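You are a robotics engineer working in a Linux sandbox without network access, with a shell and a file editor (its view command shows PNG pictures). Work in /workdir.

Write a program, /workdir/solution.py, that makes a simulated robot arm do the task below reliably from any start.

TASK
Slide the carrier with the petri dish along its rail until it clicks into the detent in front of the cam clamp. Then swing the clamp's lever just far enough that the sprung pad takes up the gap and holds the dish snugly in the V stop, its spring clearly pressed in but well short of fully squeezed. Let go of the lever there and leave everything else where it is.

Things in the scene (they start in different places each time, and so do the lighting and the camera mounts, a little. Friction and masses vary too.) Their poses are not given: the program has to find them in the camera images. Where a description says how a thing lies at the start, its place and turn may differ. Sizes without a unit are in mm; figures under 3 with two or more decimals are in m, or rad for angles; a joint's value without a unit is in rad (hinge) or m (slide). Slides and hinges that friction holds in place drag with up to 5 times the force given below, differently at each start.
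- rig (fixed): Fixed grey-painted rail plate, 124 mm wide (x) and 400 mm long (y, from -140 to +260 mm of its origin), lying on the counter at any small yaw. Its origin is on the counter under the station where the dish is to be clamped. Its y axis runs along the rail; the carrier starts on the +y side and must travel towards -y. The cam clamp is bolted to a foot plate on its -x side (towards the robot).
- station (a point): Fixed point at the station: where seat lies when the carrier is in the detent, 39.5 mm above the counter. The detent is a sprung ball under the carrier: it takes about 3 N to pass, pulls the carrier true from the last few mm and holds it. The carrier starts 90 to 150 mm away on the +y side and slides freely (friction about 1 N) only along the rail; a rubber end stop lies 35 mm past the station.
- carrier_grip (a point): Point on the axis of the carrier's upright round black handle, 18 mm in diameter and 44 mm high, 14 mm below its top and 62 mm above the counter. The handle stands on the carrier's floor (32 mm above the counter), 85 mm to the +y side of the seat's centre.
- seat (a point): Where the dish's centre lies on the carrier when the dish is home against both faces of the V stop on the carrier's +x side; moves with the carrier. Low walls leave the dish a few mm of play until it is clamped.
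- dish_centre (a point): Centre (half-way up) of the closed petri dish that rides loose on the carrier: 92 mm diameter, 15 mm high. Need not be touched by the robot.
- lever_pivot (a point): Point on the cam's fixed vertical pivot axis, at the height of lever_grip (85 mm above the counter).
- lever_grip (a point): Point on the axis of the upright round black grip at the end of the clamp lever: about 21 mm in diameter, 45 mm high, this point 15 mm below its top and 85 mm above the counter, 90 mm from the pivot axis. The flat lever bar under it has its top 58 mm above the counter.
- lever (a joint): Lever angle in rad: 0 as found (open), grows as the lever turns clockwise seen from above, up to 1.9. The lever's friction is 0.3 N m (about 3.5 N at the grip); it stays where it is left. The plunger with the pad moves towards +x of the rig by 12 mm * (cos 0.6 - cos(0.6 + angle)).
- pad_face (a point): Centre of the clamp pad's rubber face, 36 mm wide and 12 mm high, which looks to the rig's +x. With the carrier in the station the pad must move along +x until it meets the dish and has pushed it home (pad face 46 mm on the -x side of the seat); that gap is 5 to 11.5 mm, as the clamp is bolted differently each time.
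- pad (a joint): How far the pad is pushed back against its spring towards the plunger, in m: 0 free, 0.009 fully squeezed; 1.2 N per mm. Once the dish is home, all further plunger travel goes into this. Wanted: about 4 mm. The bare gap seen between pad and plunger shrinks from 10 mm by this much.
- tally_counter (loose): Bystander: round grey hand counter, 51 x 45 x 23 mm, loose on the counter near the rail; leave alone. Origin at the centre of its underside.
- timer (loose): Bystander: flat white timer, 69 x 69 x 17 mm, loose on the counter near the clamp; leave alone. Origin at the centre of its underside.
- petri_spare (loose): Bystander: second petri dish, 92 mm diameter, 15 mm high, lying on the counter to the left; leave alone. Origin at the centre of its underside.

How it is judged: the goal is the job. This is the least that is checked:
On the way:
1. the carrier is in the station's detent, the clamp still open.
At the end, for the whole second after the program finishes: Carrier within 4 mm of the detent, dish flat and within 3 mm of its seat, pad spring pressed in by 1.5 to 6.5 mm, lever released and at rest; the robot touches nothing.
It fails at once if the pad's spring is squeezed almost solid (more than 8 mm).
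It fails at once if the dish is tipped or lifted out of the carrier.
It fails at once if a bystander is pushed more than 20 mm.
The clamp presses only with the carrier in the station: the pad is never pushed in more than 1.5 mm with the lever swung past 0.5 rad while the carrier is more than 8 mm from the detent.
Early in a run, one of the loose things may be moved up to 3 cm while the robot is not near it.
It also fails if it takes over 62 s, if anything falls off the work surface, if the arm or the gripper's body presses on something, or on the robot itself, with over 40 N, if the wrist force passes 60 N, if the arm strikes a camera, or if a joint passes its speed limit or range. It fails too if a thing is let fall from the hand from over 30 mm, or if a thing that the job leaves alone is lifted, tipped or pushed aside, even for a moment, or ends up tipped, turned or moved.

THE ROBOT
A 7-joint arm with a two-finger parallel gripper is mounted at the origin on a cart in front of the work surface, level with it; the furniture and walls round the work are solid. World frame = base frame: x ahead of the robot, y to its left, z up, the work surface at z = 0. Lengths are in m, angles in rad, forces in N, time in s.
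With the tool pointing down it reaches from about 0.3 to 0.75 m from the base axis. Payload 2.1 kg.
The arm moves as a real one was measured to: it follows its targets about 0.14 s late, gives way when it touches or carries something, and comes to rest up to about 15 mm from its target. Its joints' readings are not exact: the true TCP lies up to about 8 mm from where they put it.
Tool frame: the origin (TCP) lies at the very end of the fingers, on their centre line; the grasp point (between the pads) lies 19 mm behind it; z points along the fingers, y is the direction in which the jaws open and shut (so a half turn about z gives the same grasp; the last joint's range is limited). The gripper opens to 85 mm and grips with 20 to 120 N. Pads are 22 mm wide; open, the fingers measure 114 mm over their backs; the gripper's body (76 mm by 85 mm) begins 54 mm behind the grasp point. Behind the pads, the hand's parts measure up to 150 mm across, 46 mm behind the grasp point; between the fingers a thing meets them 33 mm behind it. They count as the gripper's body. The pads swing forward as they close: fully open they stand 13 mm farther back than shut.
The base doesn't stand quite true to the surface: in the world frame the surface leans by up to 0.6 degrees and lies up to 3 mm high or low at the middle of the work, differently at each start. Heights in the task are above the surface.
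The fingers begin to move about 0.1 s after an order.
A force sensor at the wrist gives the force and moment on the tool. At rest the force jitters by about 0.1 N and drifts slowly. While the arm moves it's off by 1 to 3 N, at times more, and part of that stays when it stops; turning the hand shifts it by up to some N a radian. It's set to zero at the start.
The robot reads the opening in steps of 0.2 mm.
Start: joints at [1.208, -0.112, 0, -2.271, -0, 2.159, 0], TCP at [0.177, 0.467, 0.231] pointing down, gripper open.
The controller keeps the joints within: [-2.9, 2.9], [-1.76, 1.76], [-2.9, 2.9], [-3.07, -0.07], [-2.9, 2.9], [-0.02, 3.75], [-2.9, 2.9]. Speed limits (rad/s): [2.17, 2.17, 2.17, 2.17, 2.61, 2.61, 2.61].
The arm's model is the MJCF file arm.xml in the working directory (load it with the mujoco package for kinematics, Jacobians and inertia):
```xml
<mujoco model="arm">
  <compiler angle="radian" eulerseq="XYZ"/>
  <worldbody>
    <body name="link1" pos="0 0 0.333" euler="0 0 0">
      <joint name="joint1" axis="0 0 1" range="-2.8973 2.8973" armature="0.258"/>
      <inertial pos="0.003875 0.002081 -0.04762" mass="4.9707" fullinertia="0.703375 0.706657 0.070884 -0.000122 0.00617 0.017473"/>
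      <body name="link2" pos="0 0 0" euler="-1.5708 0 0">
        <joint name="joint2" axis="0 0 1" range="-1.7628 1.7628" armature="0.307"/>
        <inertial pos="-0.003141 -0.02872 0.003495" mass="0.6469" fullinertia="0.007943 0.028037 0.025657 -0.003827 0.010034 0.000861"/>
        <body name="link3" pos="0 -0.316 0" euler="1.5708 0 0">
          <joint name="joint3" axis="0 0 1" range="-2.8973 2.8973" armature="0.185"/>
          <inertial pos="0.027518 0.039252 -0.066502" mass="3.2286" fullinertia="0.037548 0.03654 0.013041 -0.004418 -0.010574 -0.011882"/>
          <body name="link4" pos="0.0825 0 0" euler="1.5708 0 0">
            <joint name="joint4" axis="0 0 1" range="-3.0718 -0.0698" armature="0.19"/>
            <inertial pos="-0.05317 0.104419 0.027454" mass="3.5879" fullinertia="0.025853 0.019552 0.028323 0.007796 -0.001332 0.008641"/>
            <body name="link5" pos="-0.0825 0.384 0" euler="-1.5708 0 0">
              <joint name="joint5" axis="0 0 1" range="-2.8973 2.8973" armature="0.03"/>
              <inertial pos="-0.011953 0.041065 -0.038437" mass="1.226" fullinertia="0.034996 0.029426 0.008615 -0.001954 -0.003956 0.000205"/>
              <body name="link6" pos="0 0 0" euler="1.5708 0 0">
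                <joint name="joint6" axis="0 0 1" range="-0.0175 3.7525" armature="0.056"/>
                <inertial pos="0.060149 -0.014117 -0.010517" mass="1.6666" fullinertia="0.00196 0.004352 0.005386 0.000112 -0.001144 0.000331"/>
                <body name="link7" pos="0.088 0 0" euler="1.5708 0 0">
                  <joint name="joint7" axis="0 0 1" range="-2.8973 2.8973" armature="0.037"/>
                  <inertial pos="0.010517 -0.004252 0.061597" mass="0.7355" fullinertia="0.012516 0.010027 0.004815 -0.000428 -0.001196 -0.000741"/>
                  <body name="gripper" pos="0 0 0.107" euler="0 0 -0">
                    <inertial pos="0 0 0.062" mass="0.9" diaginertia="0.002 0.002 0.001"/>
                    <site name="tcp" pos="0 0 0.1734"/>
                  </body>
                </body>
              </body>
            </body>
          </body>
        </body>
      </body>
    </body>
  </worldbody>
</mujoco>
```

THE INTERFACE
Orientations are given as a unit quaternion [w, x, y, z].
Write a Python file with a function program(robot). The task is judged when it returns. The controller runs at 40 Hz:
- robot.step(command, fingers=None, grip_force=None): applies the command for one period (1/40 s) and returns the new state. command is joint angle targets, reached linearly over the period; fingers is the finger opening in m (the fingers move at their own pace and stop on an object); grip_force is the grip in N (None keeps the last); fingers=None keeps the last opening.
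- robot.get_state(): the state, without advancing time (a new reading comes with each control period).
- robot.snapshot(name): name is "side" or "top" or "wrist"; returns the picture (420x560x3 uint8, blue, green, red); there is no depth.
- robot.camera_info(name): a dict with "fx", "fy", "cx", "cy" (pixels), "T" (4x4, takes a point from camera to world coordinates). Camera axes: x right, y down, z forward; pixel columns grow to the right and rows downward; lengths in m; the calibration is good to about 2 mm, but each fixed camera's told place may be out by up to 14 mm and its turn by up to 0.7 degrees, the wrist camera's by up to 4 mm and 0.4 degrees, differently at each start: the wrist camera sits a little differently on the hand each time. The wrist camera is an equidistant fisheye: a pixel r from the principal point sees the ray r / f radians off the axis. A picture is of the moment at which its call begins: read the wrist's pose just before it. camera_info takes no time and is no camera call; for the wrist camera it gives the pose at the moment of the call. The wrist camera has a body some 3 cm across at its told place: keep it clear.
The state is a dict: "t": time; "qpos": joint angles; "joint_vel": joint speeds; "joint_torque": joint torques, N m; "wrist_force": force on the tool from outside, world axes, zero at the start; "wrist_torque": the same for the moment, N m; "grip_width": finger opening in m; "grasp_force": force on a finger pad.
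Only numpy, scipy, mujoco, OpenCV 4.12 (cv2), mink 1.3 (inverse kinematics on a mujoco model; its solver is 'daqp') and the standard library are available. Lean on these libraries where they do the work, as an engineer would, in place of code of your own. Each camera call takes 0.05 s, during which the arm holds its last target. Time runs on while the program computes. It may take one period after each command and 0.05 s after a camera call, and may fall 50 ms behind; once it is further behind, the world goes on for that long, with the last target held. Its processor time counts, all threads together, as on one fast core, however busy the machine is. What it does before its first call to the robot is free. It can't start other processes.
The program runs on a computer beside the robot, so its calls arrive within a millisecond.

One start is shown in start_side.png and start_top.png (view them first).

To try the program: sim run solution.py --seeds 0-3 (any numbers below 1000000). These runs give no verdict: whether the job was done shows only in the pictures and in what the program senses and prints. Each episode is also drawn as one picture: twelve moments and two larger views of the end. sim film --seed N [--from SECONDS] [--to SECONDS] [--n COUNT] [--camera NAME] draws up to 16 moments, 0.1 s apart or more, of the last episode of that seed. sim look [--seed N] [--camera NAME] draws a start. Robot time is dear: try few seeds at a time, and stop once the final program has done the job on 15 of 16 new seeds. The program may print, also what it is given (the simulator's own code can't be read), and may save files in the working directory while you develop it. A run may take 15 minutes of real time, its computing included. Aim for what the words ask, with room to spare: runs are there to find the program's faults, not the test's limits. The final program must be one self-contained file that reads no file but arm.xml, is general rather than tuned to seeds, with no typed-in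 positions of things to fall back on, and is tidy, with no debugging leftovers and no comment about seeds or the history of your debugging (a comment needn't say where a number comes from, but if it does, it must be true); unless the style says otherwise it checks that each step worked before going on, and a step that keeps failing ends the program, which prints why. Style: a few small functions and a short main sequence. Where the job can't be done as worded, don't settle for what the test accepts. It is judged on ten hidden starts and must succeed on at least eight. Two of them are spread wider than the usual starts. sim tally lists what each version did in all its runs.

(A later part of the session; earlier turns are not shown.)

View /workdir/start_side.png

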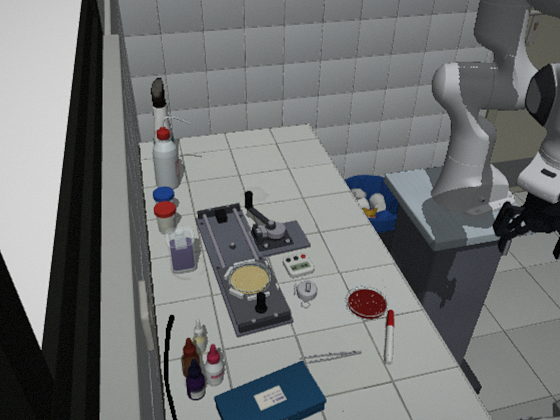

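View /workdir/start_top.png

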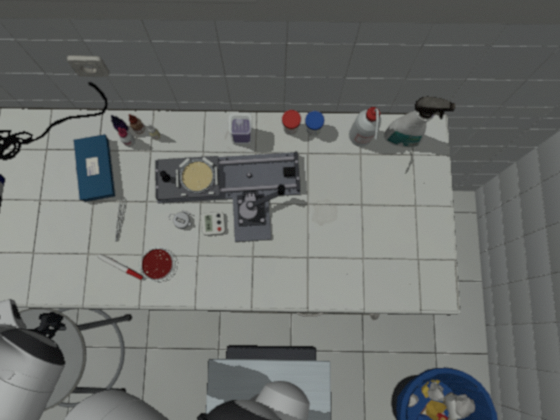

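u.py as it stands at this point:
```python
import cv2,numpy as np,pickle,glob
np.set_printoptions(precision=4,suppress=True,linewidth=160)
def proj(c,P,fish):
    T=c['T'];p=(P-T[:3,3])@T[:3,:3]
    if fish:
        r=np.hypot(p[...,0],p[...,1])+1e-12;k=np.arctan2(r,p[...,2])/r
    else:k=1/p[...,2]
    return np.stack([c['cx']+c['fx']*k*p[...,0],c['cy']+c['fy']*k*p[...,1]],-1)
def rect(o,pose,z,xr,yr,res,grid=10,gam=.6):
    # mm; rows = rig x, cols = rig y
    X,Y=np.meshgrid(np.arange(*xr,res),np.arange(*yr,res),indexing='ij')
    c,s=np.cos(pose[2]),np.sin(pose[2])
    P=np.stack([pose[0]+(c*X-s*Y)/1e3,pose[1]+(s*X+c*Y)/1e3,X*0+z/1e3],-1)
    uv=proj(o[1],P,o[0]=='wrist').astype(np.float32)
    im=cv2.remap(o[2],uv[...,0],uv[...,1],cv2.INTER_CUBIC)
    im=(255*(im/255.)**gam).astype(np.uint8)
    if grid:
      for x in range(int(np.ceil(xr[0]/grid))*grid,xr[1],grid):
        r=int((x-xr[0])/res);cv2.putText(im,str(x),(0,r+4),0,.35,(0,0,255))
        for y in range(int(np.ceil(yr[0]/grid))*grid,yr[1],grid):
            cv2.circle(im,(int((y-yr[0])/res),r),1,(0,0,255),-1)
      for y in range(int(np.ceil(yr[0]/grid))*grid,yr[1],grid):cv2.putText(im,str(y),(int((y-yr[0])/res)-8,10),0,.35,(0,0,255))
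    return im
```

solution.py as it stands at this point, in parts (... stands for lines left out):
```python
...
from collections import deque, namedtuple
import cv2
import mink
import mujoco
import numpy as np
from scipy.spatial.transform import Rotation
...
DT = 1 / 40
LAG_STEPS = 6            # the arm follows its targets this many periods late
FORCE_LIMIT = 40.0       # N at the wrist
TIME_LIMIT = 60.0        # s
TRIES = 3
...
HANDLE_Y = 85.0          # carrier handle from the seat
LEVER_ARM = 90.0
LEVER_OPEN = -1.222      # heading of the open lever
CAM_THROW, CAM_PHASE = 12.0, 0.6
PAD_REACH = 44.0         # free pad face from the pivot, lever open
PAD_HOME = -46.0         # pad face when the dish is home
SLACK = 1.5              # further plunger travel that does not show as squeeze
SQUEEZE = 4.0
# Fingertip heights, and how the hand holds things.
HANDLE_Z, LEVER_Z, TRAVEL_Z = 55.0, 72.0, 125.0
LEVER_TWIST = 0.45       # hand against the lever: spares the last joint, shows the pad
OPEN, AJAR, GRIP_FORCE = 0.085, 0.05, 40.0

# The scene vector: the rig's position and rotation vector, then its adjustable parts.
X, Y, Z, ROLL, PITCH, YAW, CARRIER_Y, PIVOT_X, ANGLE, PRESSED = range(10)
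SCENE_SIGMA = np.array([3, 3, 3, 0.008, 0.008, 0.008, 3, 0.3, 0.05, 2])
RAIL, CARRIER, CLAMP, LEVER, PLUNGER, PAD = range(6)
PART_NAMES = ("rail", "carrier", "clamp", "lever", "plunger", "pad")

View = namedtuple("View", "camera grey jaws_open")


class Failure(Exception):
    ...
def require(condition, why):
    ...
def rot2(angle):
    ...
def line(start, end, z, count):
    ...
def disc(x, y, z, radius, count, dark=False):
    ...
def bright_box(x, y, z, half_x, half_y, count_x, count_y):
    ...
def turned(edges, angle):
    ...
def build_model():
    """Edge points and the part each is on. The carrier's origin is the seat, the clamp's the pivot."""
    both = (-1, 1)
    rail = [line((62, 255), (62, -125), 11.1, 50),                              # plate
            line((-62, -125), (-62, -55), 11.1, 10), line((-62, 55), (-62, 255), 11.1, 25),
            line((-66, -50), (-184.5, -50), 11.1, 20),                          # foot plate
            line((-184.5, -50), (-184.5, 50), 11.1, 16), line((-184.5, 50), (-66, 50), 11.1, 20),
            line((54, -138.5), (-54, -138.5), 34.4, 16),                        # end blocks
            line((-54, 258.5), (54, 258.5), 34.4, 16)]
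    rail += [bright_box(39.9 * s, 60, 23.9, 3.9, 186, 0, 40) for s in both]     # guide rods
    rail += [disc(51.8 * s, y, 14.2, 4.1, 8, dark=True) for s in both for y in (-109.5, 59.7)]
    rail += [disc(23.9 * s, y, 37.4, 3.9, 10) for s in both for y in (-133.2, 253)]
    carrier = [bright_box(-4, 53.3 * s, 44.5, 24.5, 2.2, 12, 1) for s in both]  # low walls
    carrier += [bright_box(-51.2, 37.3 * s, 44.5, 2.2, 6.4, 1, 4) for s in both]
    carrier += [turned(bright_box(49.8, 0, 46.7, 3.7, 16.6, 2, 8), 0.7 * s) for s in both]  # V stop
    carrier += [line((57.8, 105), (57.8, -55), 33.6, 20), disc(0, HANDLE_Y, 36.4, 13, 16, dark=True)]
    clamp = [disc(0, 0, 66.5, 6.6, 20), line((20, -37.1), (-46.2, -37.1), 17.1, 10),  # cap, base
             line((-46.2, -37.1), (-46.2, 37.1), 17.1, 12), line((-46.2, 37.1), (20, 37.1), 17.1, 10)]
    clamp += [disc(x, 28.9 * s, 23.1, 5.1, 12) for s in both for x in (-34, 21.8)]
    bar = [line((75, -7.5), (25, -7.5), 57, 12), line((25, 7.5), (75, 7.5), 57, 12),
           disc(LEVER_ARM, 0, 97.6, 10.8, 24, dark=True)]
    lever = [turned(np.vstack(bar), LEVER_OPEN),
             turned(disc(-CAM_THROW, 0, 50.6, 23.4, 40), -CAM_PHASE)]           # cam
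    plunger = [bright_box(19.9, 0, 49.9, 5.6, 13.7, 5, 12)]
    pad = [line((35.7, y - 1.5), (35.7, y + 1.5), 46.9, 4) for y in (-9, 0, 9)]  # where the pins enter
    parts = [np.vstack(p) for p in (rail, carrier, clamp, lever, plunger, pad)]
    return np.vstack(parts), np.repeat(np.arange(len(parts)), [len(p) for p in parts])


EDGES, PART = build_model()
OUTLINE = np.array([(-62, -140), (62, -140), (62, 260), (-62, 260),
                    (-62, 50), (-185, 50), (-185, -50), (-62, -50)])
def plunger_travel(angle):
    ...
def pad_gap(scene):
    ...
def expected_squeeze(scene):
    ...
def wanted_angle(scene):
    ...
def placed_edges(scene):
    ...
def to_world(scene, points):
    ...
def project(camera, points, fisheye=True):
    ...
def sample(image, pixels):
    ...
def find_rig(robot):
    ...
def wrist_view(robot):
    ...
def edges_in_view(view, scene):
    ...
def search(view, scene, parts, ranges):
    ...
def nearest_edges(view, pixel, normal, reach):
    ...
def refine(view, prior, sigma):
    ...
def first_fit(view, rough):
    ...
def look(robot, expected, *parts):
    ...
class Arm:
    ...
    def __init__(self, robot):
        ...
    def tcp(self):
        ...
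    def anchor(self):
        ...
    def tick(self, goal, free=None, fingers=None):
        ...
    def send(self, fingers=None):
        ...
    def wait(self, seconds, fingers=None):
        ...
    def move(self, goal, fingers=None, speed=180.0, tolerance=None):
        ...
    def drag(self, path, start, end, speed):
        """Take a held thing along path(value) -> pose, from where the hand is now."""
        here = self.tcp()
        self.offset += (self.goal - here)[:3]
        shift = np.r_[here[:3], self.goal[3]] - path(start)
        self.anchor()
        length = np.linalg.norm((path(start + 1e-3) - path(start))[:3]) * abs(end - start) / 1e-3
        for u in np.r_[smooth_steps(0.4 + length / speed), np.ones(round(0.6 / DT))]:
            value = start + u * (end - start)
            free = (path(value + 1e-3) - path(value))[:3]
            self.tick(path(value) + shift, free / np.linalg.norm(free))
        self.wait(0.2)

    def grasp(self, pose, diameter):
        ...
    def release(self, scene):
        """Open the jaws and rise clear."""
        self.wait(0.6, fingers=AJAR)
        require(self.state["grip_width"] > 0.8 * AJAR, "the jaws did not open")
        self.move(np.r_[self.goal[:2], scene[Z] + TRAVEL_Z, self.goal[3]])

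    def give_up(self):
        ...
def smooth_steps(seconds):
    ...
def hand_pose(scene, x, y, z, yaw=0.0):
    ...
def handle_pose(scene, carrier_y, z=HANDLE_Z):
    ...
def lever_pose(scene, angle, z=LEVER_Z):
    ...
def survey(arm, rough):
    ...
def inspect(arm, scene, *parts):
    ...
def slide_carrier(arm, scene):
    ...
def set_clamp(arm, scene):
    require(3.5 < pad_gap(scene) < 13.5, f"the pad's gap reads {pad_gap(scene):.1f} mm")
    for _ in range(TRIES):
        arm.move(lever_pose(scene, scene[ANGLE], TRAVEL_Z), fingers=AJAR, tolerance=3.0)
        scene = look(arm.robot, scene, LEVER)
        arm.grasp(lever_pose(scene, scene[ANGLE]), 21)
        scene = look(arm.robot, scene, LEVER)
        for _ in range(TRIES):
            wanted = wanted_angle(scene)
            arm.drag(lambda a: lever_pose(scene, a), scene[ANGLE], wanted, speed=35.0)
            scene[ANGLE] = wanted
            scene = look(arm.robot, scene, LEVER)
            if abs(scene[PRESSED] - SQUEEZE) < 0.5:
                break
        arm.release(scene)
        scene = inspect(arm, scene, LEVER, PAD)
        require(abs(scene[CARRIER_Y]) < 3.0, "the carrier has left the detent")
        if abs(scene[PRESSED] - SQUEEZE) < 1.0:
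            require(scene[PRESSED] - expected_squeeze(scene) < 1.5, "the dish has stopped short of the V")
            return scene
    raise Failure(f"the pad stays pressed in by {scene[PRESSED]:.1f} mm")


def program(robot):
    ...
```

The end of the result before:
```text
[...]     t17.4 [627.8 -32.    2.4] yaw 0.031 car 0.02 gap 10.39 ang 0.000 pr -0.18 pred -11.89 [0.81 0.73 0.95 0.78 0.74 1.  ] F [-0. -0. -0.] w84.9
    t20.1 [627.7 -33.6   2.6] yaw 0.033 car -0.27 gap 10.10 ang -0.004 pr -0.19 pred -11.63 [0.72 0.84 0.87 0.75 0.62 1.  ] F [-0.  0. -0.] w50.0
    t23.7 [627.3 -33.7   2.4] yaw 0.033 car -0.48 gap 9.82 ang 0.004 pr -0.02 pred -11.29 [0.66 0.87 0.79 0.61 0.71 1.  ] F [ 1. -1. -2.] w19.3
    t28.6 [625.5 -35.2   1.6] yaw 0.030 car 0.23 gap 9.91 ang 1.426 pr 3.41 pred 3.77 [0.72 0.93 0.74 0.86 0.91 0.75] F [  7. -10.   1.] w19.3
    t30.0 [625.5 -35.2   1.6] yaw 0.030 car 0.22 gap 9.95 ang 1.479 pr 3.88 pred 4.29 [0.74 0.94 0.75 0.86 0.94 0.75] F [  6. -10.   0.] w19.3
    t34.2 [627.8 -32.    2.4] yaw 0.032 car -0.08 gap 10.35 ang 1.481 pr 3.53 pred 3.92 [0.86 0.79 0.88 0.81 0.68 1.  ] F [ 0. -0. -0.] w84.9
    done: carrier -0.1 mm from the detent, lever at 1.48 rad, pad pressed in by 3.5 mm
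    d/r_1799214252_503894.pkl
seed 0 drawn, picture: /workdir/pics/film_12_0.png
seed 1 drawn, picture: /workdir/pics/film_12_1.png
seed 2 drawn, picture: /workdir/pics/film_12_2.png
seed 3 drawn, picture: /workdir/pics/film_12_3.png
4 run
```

```bash
cd /workdir; cat > t3.py <<'E'
from u import *
import sys
np.set_printoptions(precision=1)
for f,a,b in (('d/r_1799214252_503894.pkl',8.8,16),('d/r_1799214251_503894.pkl',22.3,31)):
    L=pickle.load(open(f,'rb'));S=np.array(L['steps'])
    for r in S[(S[:,0]>a)&(S[:,0]<b)][::6]:print('%.2f'%r[0],r[1:4],'err',r[5:8]-r[1:4],'%.3f'%(r[8]-r[4]),'off',r[9:12],'F',r[12:15],'w%.0f'%(r[15]*1e3),'q7 %.2f'%r[-1])
    print()
L=pickle.load(open('d/r_1799214249_503894.pkl','rb'))
ims=[v[2] for v in L['views'][1:]][:9]
cv2.imwrite('m.png',np.vstack([np.hstack(ims[i:i+3]) for i in(0,3,6)]))
E
python t3.py
```

View /workdir/m.png

```text
8.82 [620.3 150.7  57.5] err [ 1.2  0.3 -1.8] 0.018 off [-4.  -0.8  6.9] F [-0.3 -0.3 -0.4] w50 q7 0.19
8.97 [620.3 150.7  57.5] err [ 1.   0.2 -1.1] 0.018 off [-4.3 -0.8  7.3] F [ 0.1 -0.4 -0. ] w50 q7 0.19
9.12 [620.3 150.7  57.5] err [ 0.7  0.2 -0.5] 0.018 off [-4.3 -0.8  7.3] F [ 0.1 -0.5 -0.3] w50 q7 0.19
9.28 [620.3 150.7  57.5] err [ 0.5  0.1 -0.3] 0.018 off [-4.3 -0.8  7.3] F [-0.1 -0.5 -0.6] w47 q7 0.19
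9.43 [620.3 150.7  57.5] err [ 0.4  0.1 -0.4] 0.018 off [-4.3 -0.8  7.3] F [-0.3 -0.3 -0.2] w25 q7 0.19
9.57 [620.3 150.7  57.5] err [ 0.5 -0.1 -0.2] 0.017 off [-4.3 -0.8  7.3] F [ 0.3 -0.6 -0.4] w17 q7 0.19
9.72 [620.3 150.7  57.5] err [ 0.5 -0.1 -0.2] 0.017 off [-4.3 -0.8  7.3] F [ 0.3 -0.5 -0.3] w17 q7 0.19
9.88 [620.3 150.7  57.5] err [ 0.5 -0.1 -0.2] 0.017 off [-4.3 -0.8  7.3] F [ 0.1 -0.6 -0.4] w17 q7 0.19
10.07 [620.8 150.4  57.3] err [-0.   0.3 -0. ] 0.017 off [-4.7 -0.7  7.4] F [ 0.6 -0.4 -0.4] w17 q7 0.19
10.22 [620.9 148.1  57.3] err [-0.1  2.5  0. ] 0.017 off [-4.5 -0.8  7.3] F [ 0.6 -0.  -0.1] w17 q7 0.19
10.38 [621.  144.   57.3] err [-0.2  6.3 -0. ] 0.017 off [-4.5 -1.6  7.3] F [-0.1  0.7  0.1] w17 q7 0.19
10.53 [621.2 138.2  57.2] err [-0.2  8.9 -0. ] 0.012 off [-4.5 -3.7  7.3] F [-0.4  1.2  0. ] w17 q7 0.19
10.68 [621.4 131.1  57.2] err [-0.2  8.9 -0. ] 0.003 off [-4.5 -5.9  7.2] F [-0.5  0.9 -0.3] w17 q7 0.19
10.82 [621.6 123.   57.2] err [-0.1  7.4 -0. ] 0.001 off [-4.5 -7.1  7.1] F [-0.6  1.3  0.3] w17 q7 0.17
10.97 [621.9 114.2  57.2] err [-0.   6.3 -0. ] 0.001 off [-4.6 -6.9  7.1] F [0.2 0.6 0. ] w17 q7 0.16
11.12 [622.1 104.9  57.1] err [ 0.   6.4 -0.1] 0.001 off [-4.6 -6.1  7.1] F [ 0.1  1.2 -0.3] w17 q7 0.15
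11.28 [622.4  95.6  57.1] err [ 0.1  7.4 -0.1] 0.001 off [-4.6 -5.6  7.1] F [-0.1  1.  -0.3] w17 q7 0.13
11.43 [622.7  86.5  57.1] err [ 0.1  8.  -0.1] 0.001 off [-4.6 -5.5  7.1] F [-0.   0.9 -0.1] w17 q7 0.12
11.57 [622.9  77.8  57.1] err [ 0.1  7.6 -0.1] 0.001 off [-4.7 -5.8  7.1] F [-0.3  1.2  0.2] w17 q7 0.10
11.72 [623.1  70.   57. ] err [ 0.2  6.3 -0.1] 0.001 off [-4.7 -5.9  7.1] F [0.1 0.9 0.2] w17 q7 0.09
11.88 [623.3  63.3  57. ] err [ 0.3  4.9 -0.1] 0.001 off [-4.6 -5.7  7. ] F [0.3 0.7 0.1] w17 q7 0.08
12.03 [623.5  58.1  57. ] err [ 0.3  4.9 -0.1] 0.001 off [-4.6 -5.4  7. ] F [-0.4  3.6  0.3] w17 q7 0.07
12.18 [623.6  54.5  57. ] err [ 0.2  8.2 -0.1] 0.003 off [-4.5 -7.   7. ] F [0.1 4.7 0.4] w17 q7 0.07
12.32 [623.6  53.   57. ] err [ 0.3  7.3 -0.1] 0.004 off [ -4.5 -10.7   7. ] F [0.2 3.8 0. ] w17 q7 0.06
12.47 [623.6  53.   57. ] err [ 0.6 -1.  -0.1] 0.002 off [ -4.3 -13.1   7.1] F [-0.3 -0.5  0.1] w17 q7 0.05
12.62 [623.6  53.   57. ] err [ 0.7 -6.2 -0.1] 0.001 off [ -4.4 -10.6   7.1] F [-0.   1.  -0.1] w17 q7 0.04
12.78 [623.6  53.   57. ] err [ 0.7 -6.3 -0.1] 0.001 off [-4.5 -6.8  7.1] F [ 0.4  0.8 -0.1] w17 q7 0.04
12.93 [623.6  53.   57. ] err [ 0.7 -6.2 -0.1] 0.001 off [-4.5 -3.1  7. ] F [ 0.4 -0.7 -0.6] w17 q7 0.04
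13.07 [623.6  53.   57. ] err [ 0.7 -6.2 -0.1] 0.001 off [-4.5 -2.4  7. ] F [ 0.3 -1.4 -0.8] w17 q7 0.04
13.28 [624.3  47.1  56.9] err [ 0.  -0.3  0. ] 0.001 off [-5.1  3.7  7. ] F [ 0.1 -1.6 -0.4] w17 q7 0.04
13.43 [624.3  49.1  56.9] err [ 0.1 -2.2  0. ] 0.001 off [-5.   3.8  6.9] F [ 0.2 -1.6 -0.3] w17 q7 0.04
13.57 [624.2  51.3  56.9] err [ 0.1 -3.   0. ] 0.003 off [-4.8  4.3  6.7] F [ 0.4 -1.  -1.3] w17 q7 0.04
13.72 [624.2  52.2  56.9] err [-0. -0.  0.] 0.010 off [-4.6  4.7  6.3] F [ 1.  -2.1 -2.6] w17 q7 0.04
13.88 [624.2  52.2  56.9] err [-0.   0.4  0. ] 0.010 off [-4.5  4.4  6. ] F [ 0.4 -2.6 -0.6] w17 q7 0.04
14.03 [624.2  52.2  56.9] err [-0.   0.4  0. ] 0.010 off [-4.4  4.2  5.9] F [ 0.3 -2.6 -0.3] w17 q7 0.04
14.18 [624.2  52.2  56.9] err [-0.   0.4  0. ] 0.010 off [-4.2  3.9  5.8] F [ 0.6 -2.5 -0.3] w17 q7 0.04
14.32 [624.2  52.2  56.9] err [-0.   0.4  0. ] 0.010 off [-4.1  3.7  5.7] F [ 0.4 -2.3 -0.4] w17 q7 0.04
14.47 [624.2  52.2  56.9] err [-0.   0.4  0. ] 0.010 off [-4.1  3.7  5.7] F [ 0.6 -2.6 -0.3] w17 q7 0.04
14.68 [624.2  52.2  56.9] err [-0.1  0.4 -0. ] 0.010 off [-4.1  3.7  5.7] F [ 0.6 -1.4 -0.6] w19 q7 0.04
14.82 [624.2  52.2  56.9] err [-0.2  0.6 -0.1] 0.011 off [-4.1  3.7  5.7] F [-0.2 -0.1  0. ] w41 q7 0.04
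14.97 [624.2  52.2  56.9] err [-0.2  0.6 -0.1] 0.011 off [-4.1  3.7  5.7] F [-0.2 -0.4 -0.1] w50 q7 0.04
15.12 [624.2  52.2  56.9] err [-0.2  0.6 -0.1] 0.011 off [-4.1  3.7  5.7] F [-0.2 -0.7 -0.3] w50 q7 0.04
15.28 [624.2  52.2  61.5] err [-0.2  0.6 -4.8] 0.011 off [-4.   3.4  5.7] F [-0.2 -0.4 -0.3] w50 q7 0.04
15.43 [624.2  52.2  76.2] err [  0.9   0.7 -16.7] 0.011 off [-4.   3.1  6.3] F [ 0.  -0.1 -1. ] w50 q7 0.04
15.57 [624.2  52.2  95.5] err [  2.8   0.9 -24. ] 0.011 off [-4.9  2.8  9. ] F [ 0.2 -0.5 -1.6] w50 q7 0.04
15.72 [624.2  52.2 113.8] err [  2.    0.8 -20.2] 0.011 off [-6.1  2.4 12.2] F [ 0.5 -0.7 -0.5] w50 q7 0.04
15.88 [624.2  52.2 125.7] err [ 0.3  0.6 -7.3] 0.011 off [-6.7  2.  13.2] F [ 0.2 -0.7  0.1] w50 q7 0.04

22.32 [ 484.2 -102.2   70.7] err [ 0.2 -0.1  0.2] 0.008 off [-6.6 -0.8  8.9] F [-0.6 -0.3  0.4] w50 q7 0.74
22.48 [ 484.2 -102.2   70.7] err [-0.2  0.   0.3] 0.008 off [-6.6 -0.8  8.9] F [-0.6 -0.3  0.1] w50 q7 0.74
22.62 [ 484.2 -102.2   70.7] err [-0.2  0.   0.4] 0.008 off [-6.6 -0.8  8.9] F [-0.5 -0.4 -0.2] w37 q7 0.74
22.77 [ 484.2 -102.2   70.7] err [-2.3 -1.1  0.7] 0.003 off [-6.6 -0.8  8.9] F [ 0.9 -2.5 -3.1] w19 q7 0.74
22.93 [ 484.2 -102.2   70.7] err [-2.2 -1.2  0.7] 0.003 off [-6.6 -0.8  8.9] F [ 1.3 -0.2 -3.9] w19 q7 0.74
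23.07 [ 484.2 -102.2   70.7] err [-2.2 -1.2  0.7] 0.003 off [-6.6 -0.8  8.9] F [ 1.3 -0.2 -3.6] w19 q7 0.74
23.23 [ 484.2 -102.2   70.7] err [-2.2 -1.2  0.7] 0.003 off [-6.6 -0.8  8.9] F [ 1.3 -0.2 -3.3] w19 q7 0.74
23.43 [ 481.5 -103.5   71.4] err [0.6 0.1 0. ] 0.009 off [-4.4  0.3  7.1] F [ 1.2 -0.5 -3.4] w19 q7 0.74
23.57 [ 479.8 -103.6   71.4] err [ 2.2  0.2 -0. ] 0.027 off [-4.5  0.1  6.3] F [ 0.9 -0.6 -1.2] w19 q7 0.74
23.73 [ 477.2 -103.7   71.3] err [ 4.7  0.3 -0. ] 0.047 off [-5.3 -0.1  6.2] F [ 0.6 -0.3  0.5] w19 q7 0.75
23.88 [ 473.7 -103.8   71.3] err [8.  0.4 0.1] 0.066 off [-7.4 -0.2  6.3] F [ 3.4 -0.4 -0.2] w19 q7 0.77
24.02 [ 469.4 -103.8   71.1] err [10.8  0.   0.1] 0.085 off [-11.2  -0.2   6.1] F [ 3.5 -0.9 -0.1] w19 q7 0.79
24.18 [ 464.5 -103.4   71. ] err [10.6 -1.1  0.2] 0.092 off [-15.4  -0.1   5.8] F [ 6.  -0.6 -0.7] w19 q7 0.84
24.32 [ 459.  -102.7   70.9] err [ 9.7 -2.3  0.2] 0.094 off [-18.9   0.2   5.5] F [ 6.7 -1.3 -1.1] w19 q7 0.89
24.48 [ 453.1 -101.6   70.8] err [ 8.9 -3.5  0.3] 0.094 off [-21.9   0.7   4.9] F [ 7.9 -2.6 -0.7] w19 q7 0.96
24.62 [446.9 -99.9  70.6] err [ 8.1 -4.7  0.3] 0.094 off [-24.3   1.2   4.4] F [ 8.8 -2.7 -1.8] w19 q7 1.03
24.77 [440.6 -97.7  70.5] err [ 7.2 -5.9  0.4] 0.093 off [-26.4   1.8   3.7] F [ 9.5 -3.2 -1.7] w19 q7 1.10
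24.93 [434.3 -95.   70.4] err [ 6.1 -7.   0.4] 0.091 off [-28.    2.7   3.2] F [ 9.6 -2.6 -1.8] w19 q7 1.18
25.07 [428.1 -91.7  70.3] err [ 5.  -8.   0.4] 0.089 off [-28.9   4.4   2.6] F [10.2 -2.4 -1.5] w19 q7 1.26
25.23 [422.2 -88.   70.2] err [ 3.9 -8.8  0.4] 0.086 off [-29.7   6.1   2. ] F [ 9.9 -3.3 -1.2] w19 q7 1.34
25.38 [416.7 -83.9  70.1] err [ 2.6 -9.4  0.5] 0.082 off [-30.3   7.6   1.5] F [ 9.3 -4.7 -0.9] w19 q7 1.43
25.52 [411.7 -79.6  70. ] err [ 1.1 -9.8  0.5] 0.077 off [-30.9   9.    1.2] F [ 9.4 -6.  -0.3] w19 q7 1.51
25.68 [407.2 -75.1  69.9] err [-0.3 -9.9  0.5] 0.071 off [-31.3  10.3   1.1] F [ 9.5 -7.  -0.5] w19 q7 1.60
25.82 [403.3 -70.6  69.9] err [-1.8 -9.8  0.5] 0.064 off [-31.5  11.5   0.9] F [ 8.5 -8.  -0.5] w19 q7 1.68
25.98 [400.  -66.2  69.9] err [-3.1 -9.5  0.5] 0.057 off [-31.6  12.6   0.7] F [ 8.8 -9.2 -0.9] w19 q7 1.75
26.12 [397.3 -62.2  69.8] err [-4.4 -9.   0.5] 0.048 off [-31.5  13.6   0.6] F [ 7.9 -9.7 -0.4] w19 q7 1.83
26.27 [395.1 -58.7  69.8] err [-5.4 -8.4  0.5] 0.039 off [-31.5  14.6   0.4] F [  7.5 -10.1  -0.5] w19 q7 1.89
26.43 [393.5 -55.7  69.8] err [-6.4 -7.6  0.5] 0.029 off [-31.3  15.4   0.3] F [  7.8 -10.5  -0.3] w19 q7 1.94
26.57 [392.4 -53.5  69.8] err [-7.3 -6.7  0.5] 0.019 off [-31.   16.2   0.2] F [  7.8 -11.2  -0.5] w19 q7 1.99
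26.73 [391.8 -52.2  69.8] err [-8.  -5.7  0.5] 0.007 off [-30.7  16.9   0.1] F [  6.8 -11.5  -0.3] w19 q7 2.02
26.88 [391.6 -51.8  69.8] err [-8.7 -4.6  0.5] -0.005 off [-30.5  17.5   0.2] F [  7.  -11.8  -0. ] w19 q7 2.04
27.02 [391.6 -51.8  69.8] err [-8.9 -4.1  0.5] -0.010 off [-30.3  17.9   0.2] F [  6.9 -11.8  -0. ] w19 q7 2.05
27.18 [391.6 -51.8  69.8] err [-8.9 -4.   0.5] -0.012 off [-30.   18.3   0.2] F [  6.7 -11.9   0.3] w19 q7 2.05
27.32 [391.6 -51.8  69.8] err [-9.  -4.   0.5] -0.012 off [-29.8  18.5   0.3] F [  6.2 -12.2   0.6] w19 q7 2.05
27.48 [391.6 -51.8  69.8] err [-9.  -3.9  0.5] -0.013 off [-29.7  18.7   0.4] F [  6.5 -12.    0.3] w19 q7 2.05
27.62 [391.6 -51.8  69.8] err [-9.  -3.9  0.5] -0.013 off [-29.7  18.7   0.4] F [  6.4 -12.3   0.4] w19 q7 2.05
27.82 [382.3 -55.1  70.3] err [ 0.3 -0.6  0. ] -0.006 off [-20.7  22.6  -0. ] F [  6.1 -12.    0.6] w19 q7 2.05
27.98 [381.4 -53.4  70.3] err [ 0.7 -1.5  0. ] 0.005 off [-20.7  22.6   0.2] F [  6.3 -11.9   0.8] w19 q7 2.07
28.12 [380.6 -51.7  70.3] err [ 0.7 -1.5  0. ] 0.006 off [-20.6  22.6   0.4] F [  5.9 -12.2   0.4] w19 q7 2.09
28.27 [380.3 -51.   70.3] err [ 0.1 -0.4  0. ] -0.005 off [-20.5  22.7   0.4] F [  6.1 -12.8   0.1] w19 q7 2.11
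28.43 [380.3 -51.   70.3] err [-0.2  0.2  0. ] -0.012 off [-20.2  22.8   0.4] F [  6.6 -12.2   0. ] w19 q7 2.12
28.57 [380.3 -51.   70.3] err [-0.2  0.2  0. ] -0.013 off [-20.   22.7   0.4] F [  6.1 -12.4   0.4] w19 q7 2.12
28.73 [380.3 -51.   70.3] err [-0.2  0.2  0. ] -0.013 off [-19.7  22.7   0.5] F [  6.3 -12.2   0.3] w19 q7 2.12
28.88 [380.3 -51.   70.3] err [-0.2  0.2  0. ] -0.013 off [-19.5  22.6   0.5] F [  6.3 -12.1  -0. ] w19 q7 2.12
29.02 [380.3 -51.   70.3] err [-0.2  0.2  0. ] -0.013 off [-19.5  22.6   0.5] F [  6.2 -12.2   0.1] w19 q7 2.12
29.23 [380.3 -51.   70.3] err [-0.3  0.3 -0. ] -0.013 off [-19.5  22.6   0.5] F [ 5.7 -7.4 -4.4] w22 q7 2.12
29.38 [380.3 -51.   70.3] err [-7.3  8.6 -3.8] -0.001 off [-19.5  22.6   0.5] F [ 0.3 -1.1  1. ] w44 q7 2.13
29.52 [380.3 -51.   70.3] err [-10.   11.8  -4.7] 0.000 off [-19.5  22.6   0.5] F [ 4.8 -5.5 -5.4] w50 q7 2.14
29.68 [380.3 -51.   70.3] err [-10.1  11.8  -4.7] 0.000 off [-19.5  22.6   0.5] F [ 5.2 -5.7 -5. ] w50 q7 2.14
29.82 [380.3 -51.   74.9] err [-10.1  11.8  -9.3] 0.000 off [-16.5  19.6   2.3] F [ 5.2 -5.6 -5.1] w50 q7 2.14
29.98 [380.3 -51.   89.1] err [ -9.7  11.8 -22.2] 0.000 off [-12.9  16.    5. ] F [ 2.6 -3.9 -5.7] w50 q7 2.14
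30.12 [380.3 -51.  106.4] err [ -9.1  11.8 -28.1] 0.000 off [-9.3 12.4  8.6] F [-0.7 -0.1 -1.2] w50 q7 2.14
30.27 [380.3 -51.  120.6] err [ -5.7  11.6 -18.9] 0.000 off [-5.9  8.8 12.2] F [-0.6 -0.1  0.1] w50 q7 2.14
30.43 [380.4 -51.  125.2] err [-2.3 10.9 -1.3] -0.001 off [-4.1  5.2 13.9] F [-0.2  0.5  1. ] w50 q7 2.14
30.57 [383.4 -50.7 125.2] err [-3.9  8.3  8.2] -0.034 off [-3.4  1.6 11.7] F [-0.5  0.   0.9] w59 q7 2.13
30.73 [390.3 -49.8 125.2] err [-10.9   4.6   8.5] -0.074 off [-2.4 -1.6  8.1] F [-0.8  0.3  0.2] w80 q7 2.08
30.88 [400.6 -48.6 125.2] err [-18.1   1.4   8.6] -0.112 off [ 0.7 -3.5  4.5] F [-1.3 -0.   0.1] w85 q7 2.00
```

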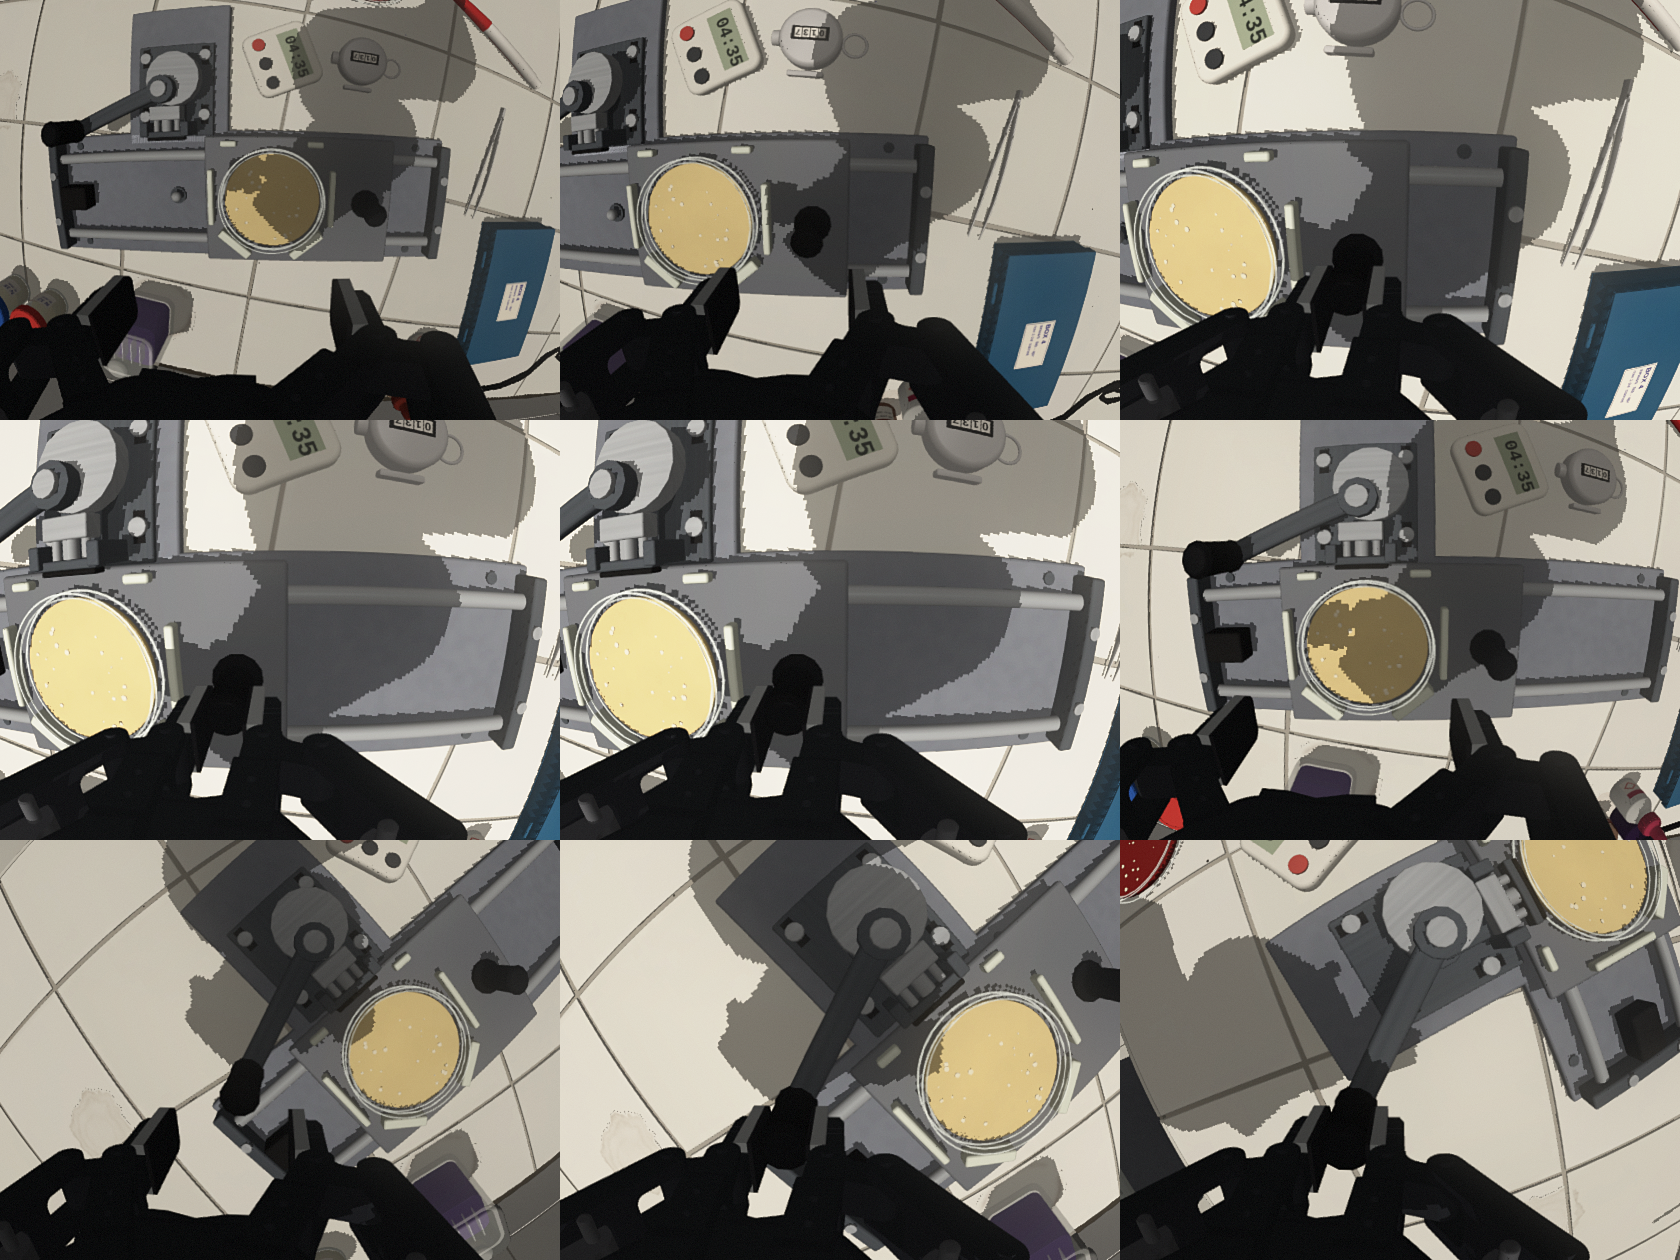

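```bash
cd /workdir; python - <<'E'
s=open('solution.py').read()
def R(a,b):
    global s
    assert s.count(a)==1,a
    s=s.replace(a,b)
R("0.008, 3, 0.3, 0.05, 2]","0.008, 3, 0.03, 0.05, 2]")
R("line((35.7, y - 1.5), (35.7, y + 1.5), 46.9, 4)","line((35.8, y - 1.5), (35.8, y + 1.5), 46, 4)")
R("abs(scene[PRESSED] - SQUEEZE) < 0.5","abs(scene[PRESSED] - SQUEEZE) < 0.4")
R('''            free = (path(value + 1e-3) - path(value))[:3]
            self.tick(path(value) + shift, free / np.linalg.norm(free))
''','''            pose = path(value)
            free = (path(value + 1e-3) - pose)[:3]
            pose += np.r_[rot2(pose[3] - first[3]) @ shift[:2], shift[2:]]   # the grasp turns with the hand
            self.tick(pose, free / np.linalg.norm(free))
''')
R('''        shift = np.r_[here[:3], self.goal[3]] - path(start)
''','''        first = path(start)
        shift = np.r_[here[:3], self.goal[3]] - first
''')
R("(path(start + 1e-3) - path(start))","(path(start + 1e-3) - first)")
R('''        """Open the jaws and rise clear."""
''','''        """Ease off, so that the arm does not spring, then open the jaws and rise clear."""
        for _ in range(round(1.5 / DT)):
            force = np.array(self.state["wrist_force"])
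            if np.linalg.norm(force) < 3.0:
                break
            self.offset += 5 * DT * force
            self.send()
''')
open('solution.py','w').write(s)
E
cat solution.py tail.py > dbg.py; sim run dbg.py --seeds 6-9 | cut -c1-170
```

```text
seed 6: ran (32.11 s, 1.06 s of it while the program computed)
  peaks (forces smoothed over 0.04 s; joint_speed as a share of its limit): {'wrist_N': 11.88, 'joint_speed': 0.45}
  printed:
    t4.8 [ 618.7 -112.2    6.4] yaw -0.050 car 97.08 gap 5.09 ang 0.000 pr -0.07 pred -6.59 [0.84 0.98 0.97 0.89 0.97 1.  ] F [ 0. -1. -0.] w85.5
    t4.8 [ 618.7 -112.2    6.5] yaw -0.050 car 97.05 gap 5.04 ang -0.000 pr -0.02 pred -6.54 [0.84 0.98 0.97 0.89 0.97 1.  ] F [ 0. -1. -0.] w85.5
    t6.5 [ 618.1 -111.4    5.9] yaw -0.050 car 96.87 gap 5.04 ang -0.008 pr 0.14 pred -6.59 [0.79 0.92 0.6  0.82 0.94 1.  ] F [ 0. -1.  0.] w50.0
    t9.0 [ 618.  -107.     5.9] yaw -0.052 car 94.79 gap 5.04 ang -0.008 pr 0.00 pred -6.59 [0.66 0.86 0.16 0.   0.   0.  ] F [-2. -0.  2.] w16.9
    t12.1 [ 617.9 -112.7    6.1] yaw -0.051 car -1.73 gap 5.04 ang -0.008 pr 0.09 pred -6.59 [0.72 0.84 0.69 0.7  1.   1.  ] F [ 0.  1. -0.] w16.9
    t13.4 [ 617.9 -112.6    6.1] yaw -0.051 car -0.11 gap 5.03 ang -0.009 pr 0.00 pred -6.59 [0.73 0.84 0.68 0.74 1.   1.  ] F [ 0. -1. -0.] w16.9
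    t16.2 [ 618.3 -113.1    6.4] yaw -0.050 car 0.05 gap 5.03 ang -0.000 pr -0.06 pred -6.53 [0.82 0.93 0.97 0.84 1.   1.  ] F [ 0. -1.  0.] w84.9
    t18.9 [ 618.8 -115.5    6.5] yaw -0.051 car -0.04 gap 5.03 ang -0.003 pr -0.02 pred -6.55 [0.74 0.94 0.87 0.89 1.   1.  ] F [ 0. -1.  0.] w50.0
    t22.4 [ 618.6 -115.7    6.2] yaw -0.051 car -0.09 gap 5.02 ang -0.001 pr -0.04 pred -6.53 [0.65 0.79 0.82 0.88 1.   0.92] F [ 1. -1. -1.] w19.1
    t26.2 [ 616.8 -117.8    5.7] yaw -0.050 car 0.10 gap 5.02 ang 1.030 pr 3.85 pred 4.10 [0.64 0.7  0.78 0.94 1.   0.75] F [ 9. -7. -0.] w19.1
    t30.8 [ 618.3 -113.3    6.4] yaw -0.050 car 0.06 gap 5.02 ang 1.034 pr 3.82 pred 4.14 [0.85 0.94 0.84 0.92 1.   1.  ] F [ 1. -1.  0.] w84.9
    done: carrier 0.1 mm from the detent, lever at 1.03 rad, pad pressed in by 3.8 mm
    d/r_1799214356_503894.pkl
seed 7: ran (32.17 s, 0.99 s of it while the program computed)
  peaks (forces smoothed over 0.04 s; joint_speed as a share of its limit): {'wrist_N': 9.0, 'joint_speed': 0.48}
  printed:
    t4.5 [628.7 -41.2   4.4] yaw -0.120 car 98.90 gap 6.80 ang 0.001 pr 0.12 pred -8.30 [0.81 0.91 0.97 0.88 1.   1.  ] F [-0. -1. -0.] w85.5
    t4.5 [628.7 -41.2   4.4] yaw -0.120 car 98.91 gap 6.77 ang 0.001 pr 0.09 pred -8.27 [0.8  0.92 0.97 0.88 1.   1.  ] F [-0. -1. -0.] w85.5
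    t6.1 [628.4 -40.6   3.3] yaw -0.121 car 98.70 gap 6.77 ang 0.001 pr 0.30 pred -8.26 [0.79 0.91 0.6  0.79 0.88 0.92] F [-0. -0.  0.] w50.0
    t8.6 [628.6 -35.9   3.5] yaw -0.122 car 93.72 gap 6.77 ang 0.001 pr 0.00 pred -8.26 [0.62 0.8  0.13 0.   0.   0.  ] F [-2. -1.  1.] w16.9
    t11.7 [627.8 -42.2   4.1] yaw -0.121 car -1.30 gap 6.77 ang -0.007 pr 0.11 pred -8.31 [0.76 0.76 0.59 0.72 1.   1.  ] F [ 0.  1. -1.] w16.9
    t13.0 [627.8 -42.1   4.1] yaw -0.121 car -0.91 gap 6.76 ang -0.008 pr 0.06 pred -8.32 [0.73 0.78 0.61 0.7  1.   1.  ] F [ 1.  0. -1.] w16.9
    t15.8 [628.1 -42.4   4.5] yaw -0.120 car -0.04 gap 6.76 ang 0.001 pr -0.17 pred -8.26 [0.83 0.8  0.98 0.83 0.88 1.  ] F [-0. -1.  0.] w84.9
    t18.5 [627.1 -43.9   4.9] yaw -0.119 car -0.18 gap 6.76 ang -0.003 pr -0.02 pred -8.27 [0.77 0.94 0.9  0.83 1.   1.  ] F [-1. -1.  0.] w50.0
    t21.9 [626.6 -44.2   4.5] yaw -0.120 car -0.14 gap 6.75 ang 0.000 pr -0.18 pred -8.25 [0.72 0.91 0.88 0.67 0.88 1.  ] F [ 1. -2. -2.] w19.3
    t26.2 [624.4 -44.2   3.9] yaw -0.122 car 0.11 gap 6.74 ang 1.150 pr 3.86 pred 3.80 [0.65 0.81 0.72 0.88 0.94 1.  ] F [ 6. -6.  1.] w19.3
    t30.9 [628.1 -42.4   4.7] yaw -0.120 car -0.05 gap 6.74 ang 1.159 pr 3.85 pred 3.90 [0.85 0.85 0.83 0.79 0.94 1.  ] F [-0. -1. -0.] w84.9
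    done: carrier -0.1 mm from the detent, lever at 1.16 rad, pad pressed in by 3.8 mm
    d/r_1799214358_503894.pkl
seed 8: ran (32.42 s, 0.92 s of it while the program computed)
  peaks (forces smoothed over 0.04 s; joint_speed as a share of its limit): {'wrist_N': 9.2, 'joint_speed': 0.45}
  printed:
    t4.4 [610.9 -45.8   1.8] yaw 0.111 car 118.31 gap 5.79 ang 0.001 pr -0.03 pred -7.29 [0.84 0.93 0.97 0.86 1.   1.  ] F [-0.  1. -0.] w85.5
    t4.4 [610.9 -45.8   1.8] yaw 0.111 car 118.32 gap 5.78 ang 0.001 pr -0.05 pred -7.27 [0.84 0.93 0.97 0.86 1.   1.  ] F [-0.  1. -0.] w85.5
    t6.2 [609.3 -45.4  -0.1] yaw 0.110 car 118.22 gap 5.77 ang -0.005 pr -0.22 pred -7.31 [0.81 0.9  0.8  1.   1.   0.5 ] F [-0.  1.  0.] w50.0
    t8.7 [608.6 -41.    0.2] yaw 0.108 car 113.86 gap 5.77 ang -0.005 pr 0.00 pred -7.31 [0.66 0.89 0.   0.   0.   0.  ] F [-3.  1.  3.] w16.9
    t12.2 [610.2 -47.4   1.4] yaw 0.109 car -1.28 gap 5.77 ang -0.009 pr -0.19 pred -7.33 [0.67 0.85 0.63 0.74 1.   1.  ] F [ 1.  3. -2.] w16.9
    t13.5 [610.1 -47.3   1.3] yaw 0.109 car -0.04 gap 5.77 ang -0.009 pr -0.05 pred -7.33 [0.64 0.83 0.65 0.76 1.   1.  ] F [-0.  2. -0.] w16.9
    t16.3 [611.  -47.3   1.9] yaw 0.111 car -0.01 gap 5.77 ang 0.000 pr -0.12 pred -7.27 [0.83 0.91 0.96 0.9  1.   1.  ] F [-1.  1. -0.] w84.9
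    t18.9 [610.8 -49.8   2.7] yaw 0.111 car -0.14 gap 5.76 ang -0.001 pr -0.31 pred -7.27 [0.79 0.88 0.88 0.77 1.   1.  ] F [-0.  2. -0.] w50.0
    t22.5 [610.5 -50.2   2.3] yaw 0.111 car -0.24 gap 5.75 ang -0.004 pr -0.28 pred -7.28 [0.71 0.79 0.85 0.67 1.   1.  ] F [ 2.  2. -3.] w19.3
    t26.6 [607.8 -51.6   2. ] yaw 0.109 car 0.07 gap 5.75 ang 1.070 pr 3.61 pred 3.84 [0.66 0.69 0.75 0.86 1.   1.  ] F [ 8. -4.  1.] w19.3
    t31.1 [611.  -47.4   2. ] yaw 0.111 car -0.04 gap 5.75 ang 1.079 pr 3.73 pred 3.95 [0.85 0.89 0.86 0.84 1.   1.  ] F [-0.  1.  0.] w84.9
    done: carrier -0.0 mm from the detent, lever at 1.08 rad, pad pressed in by 3.7 mm
    d/r_1799214363_503894.pkl
seed 9: ran (32.9 s, 0.95 s of it while the program computed)
  peaks (forces smoothed over 0.04 s; joint_speed as a share of its limit): {'wrist_N': 13.48, 'joint_speed': 0.46}
  printed:
    t4.5 [641.1 -80.6   2. ] yaw 0.111 car 115.49 gap 6.74 ang 0.001 pr 0.35 pred -8.23 [0.84 0.97 0.98 0.81 1.   1.  ] F [-1. -1. -0.] w85.5
    t4.5 [641.1 -80.6   2.1] yaw 0.111 car 115.49 gap 6.71 ang 0.001 pr 0.36 pred -8.21 [0.83 0.97 0.98 0.81 1.   1.  ] F [-1. -1. -0.] w85.5
    t6.3 [640.7 -80.    0.7] yaw 0.110 car 115.58 gap 6.71 ang 0.001 pr 0.11 pred -8.21 [0.82 0.9  0.78 1.   1.   0.5 ] F [-1. -0. -0.] w50.0
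    t8.8 [640.  -75.2   0.5] yaw 0.108 car 113.13 gap 6.71 ang 0.001 pr 0.00 pred -8.21 [0.67 0.85 0.09 0.   0.   0.  ] F [-3. -1.  2.] w16.9
    t12.3 [641.1 -81.7   1.1] yaw 0.109 car -1.16 gap 6.71 ang -0.007 pr 0.26 pred -8.25 [0.77 0.82 0.65 0.73 1.   1.  ] F [ 1.  1. -0.] w16.9
    t13.6 [641.2 -81.6   1.1] yaw 0.109 car -0.39 gap 6.70 ang -0.007 pr 0.22 pred -8.25 [0.75 0.77 0.64 0.75 1.   0.83] F [-1.  1.  1.] w16.9
    t16.4 [641.5 -81.9   1.8] yaw 0.110 car 0.07 gap 6.70 ang 0.001 pr 0.09 pred -8.19 [0.78 0.91 0.96 0.83 1.   1.  ] F [-1. -0. -0.] w84.9
    t19.1 [643.2 -83.6   2.3] yaw 0.109 car -0.01 gap 6.70 ang -0.003 pr 0.23 pred -8.21 [0.65 0.9  0.84 0.78 1.   0.67] F [-1. -1. -0.] w50.0
    t22.7 [643.1 -84.2   2.1] yaw 0.109 car -0.04 gap 6.69 ang -0.001 pr 0.27 pred -8.20 [0.64 0.76 0.79 0.84 1.   0.67] F [ 0. -1. -3.] w19.3
    t26.9 [642.4 -87.3   2.3] yaw 0.110 car 0.12 gap 6.69 ang 1.181 pr 4.40 pred 4.22 [0.66 0.74 0.69 0.89 1.   0.67] F [10. -6. -0.] w19.3
    t31.6 [641.5 -81.9   1.9] yaw 0.110 car 0.06 gap 6.70 ang 1.187 pr 3.94 pred 4.28 [0.78 0.93 0.79 0.83 1.   1.  ] F [-1. -1.  0.] w84.9
    done: carrier 0.1 mm from the detent, lever at 1.19 rad, pad pressed in by 3.9 mm
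    d/r_1799214358_503894.pkl
seed 6 drawn, picture: /workdir/pics/film_16_6.png
seed 7 drawn, picture: /workdir/pics/film_16_7.png
seed 8 drawn, picture: /workdir/pics/film_16_8.png
seed 9 drawn, picture: /workdir/pics/film_16_9.png
4 run
```

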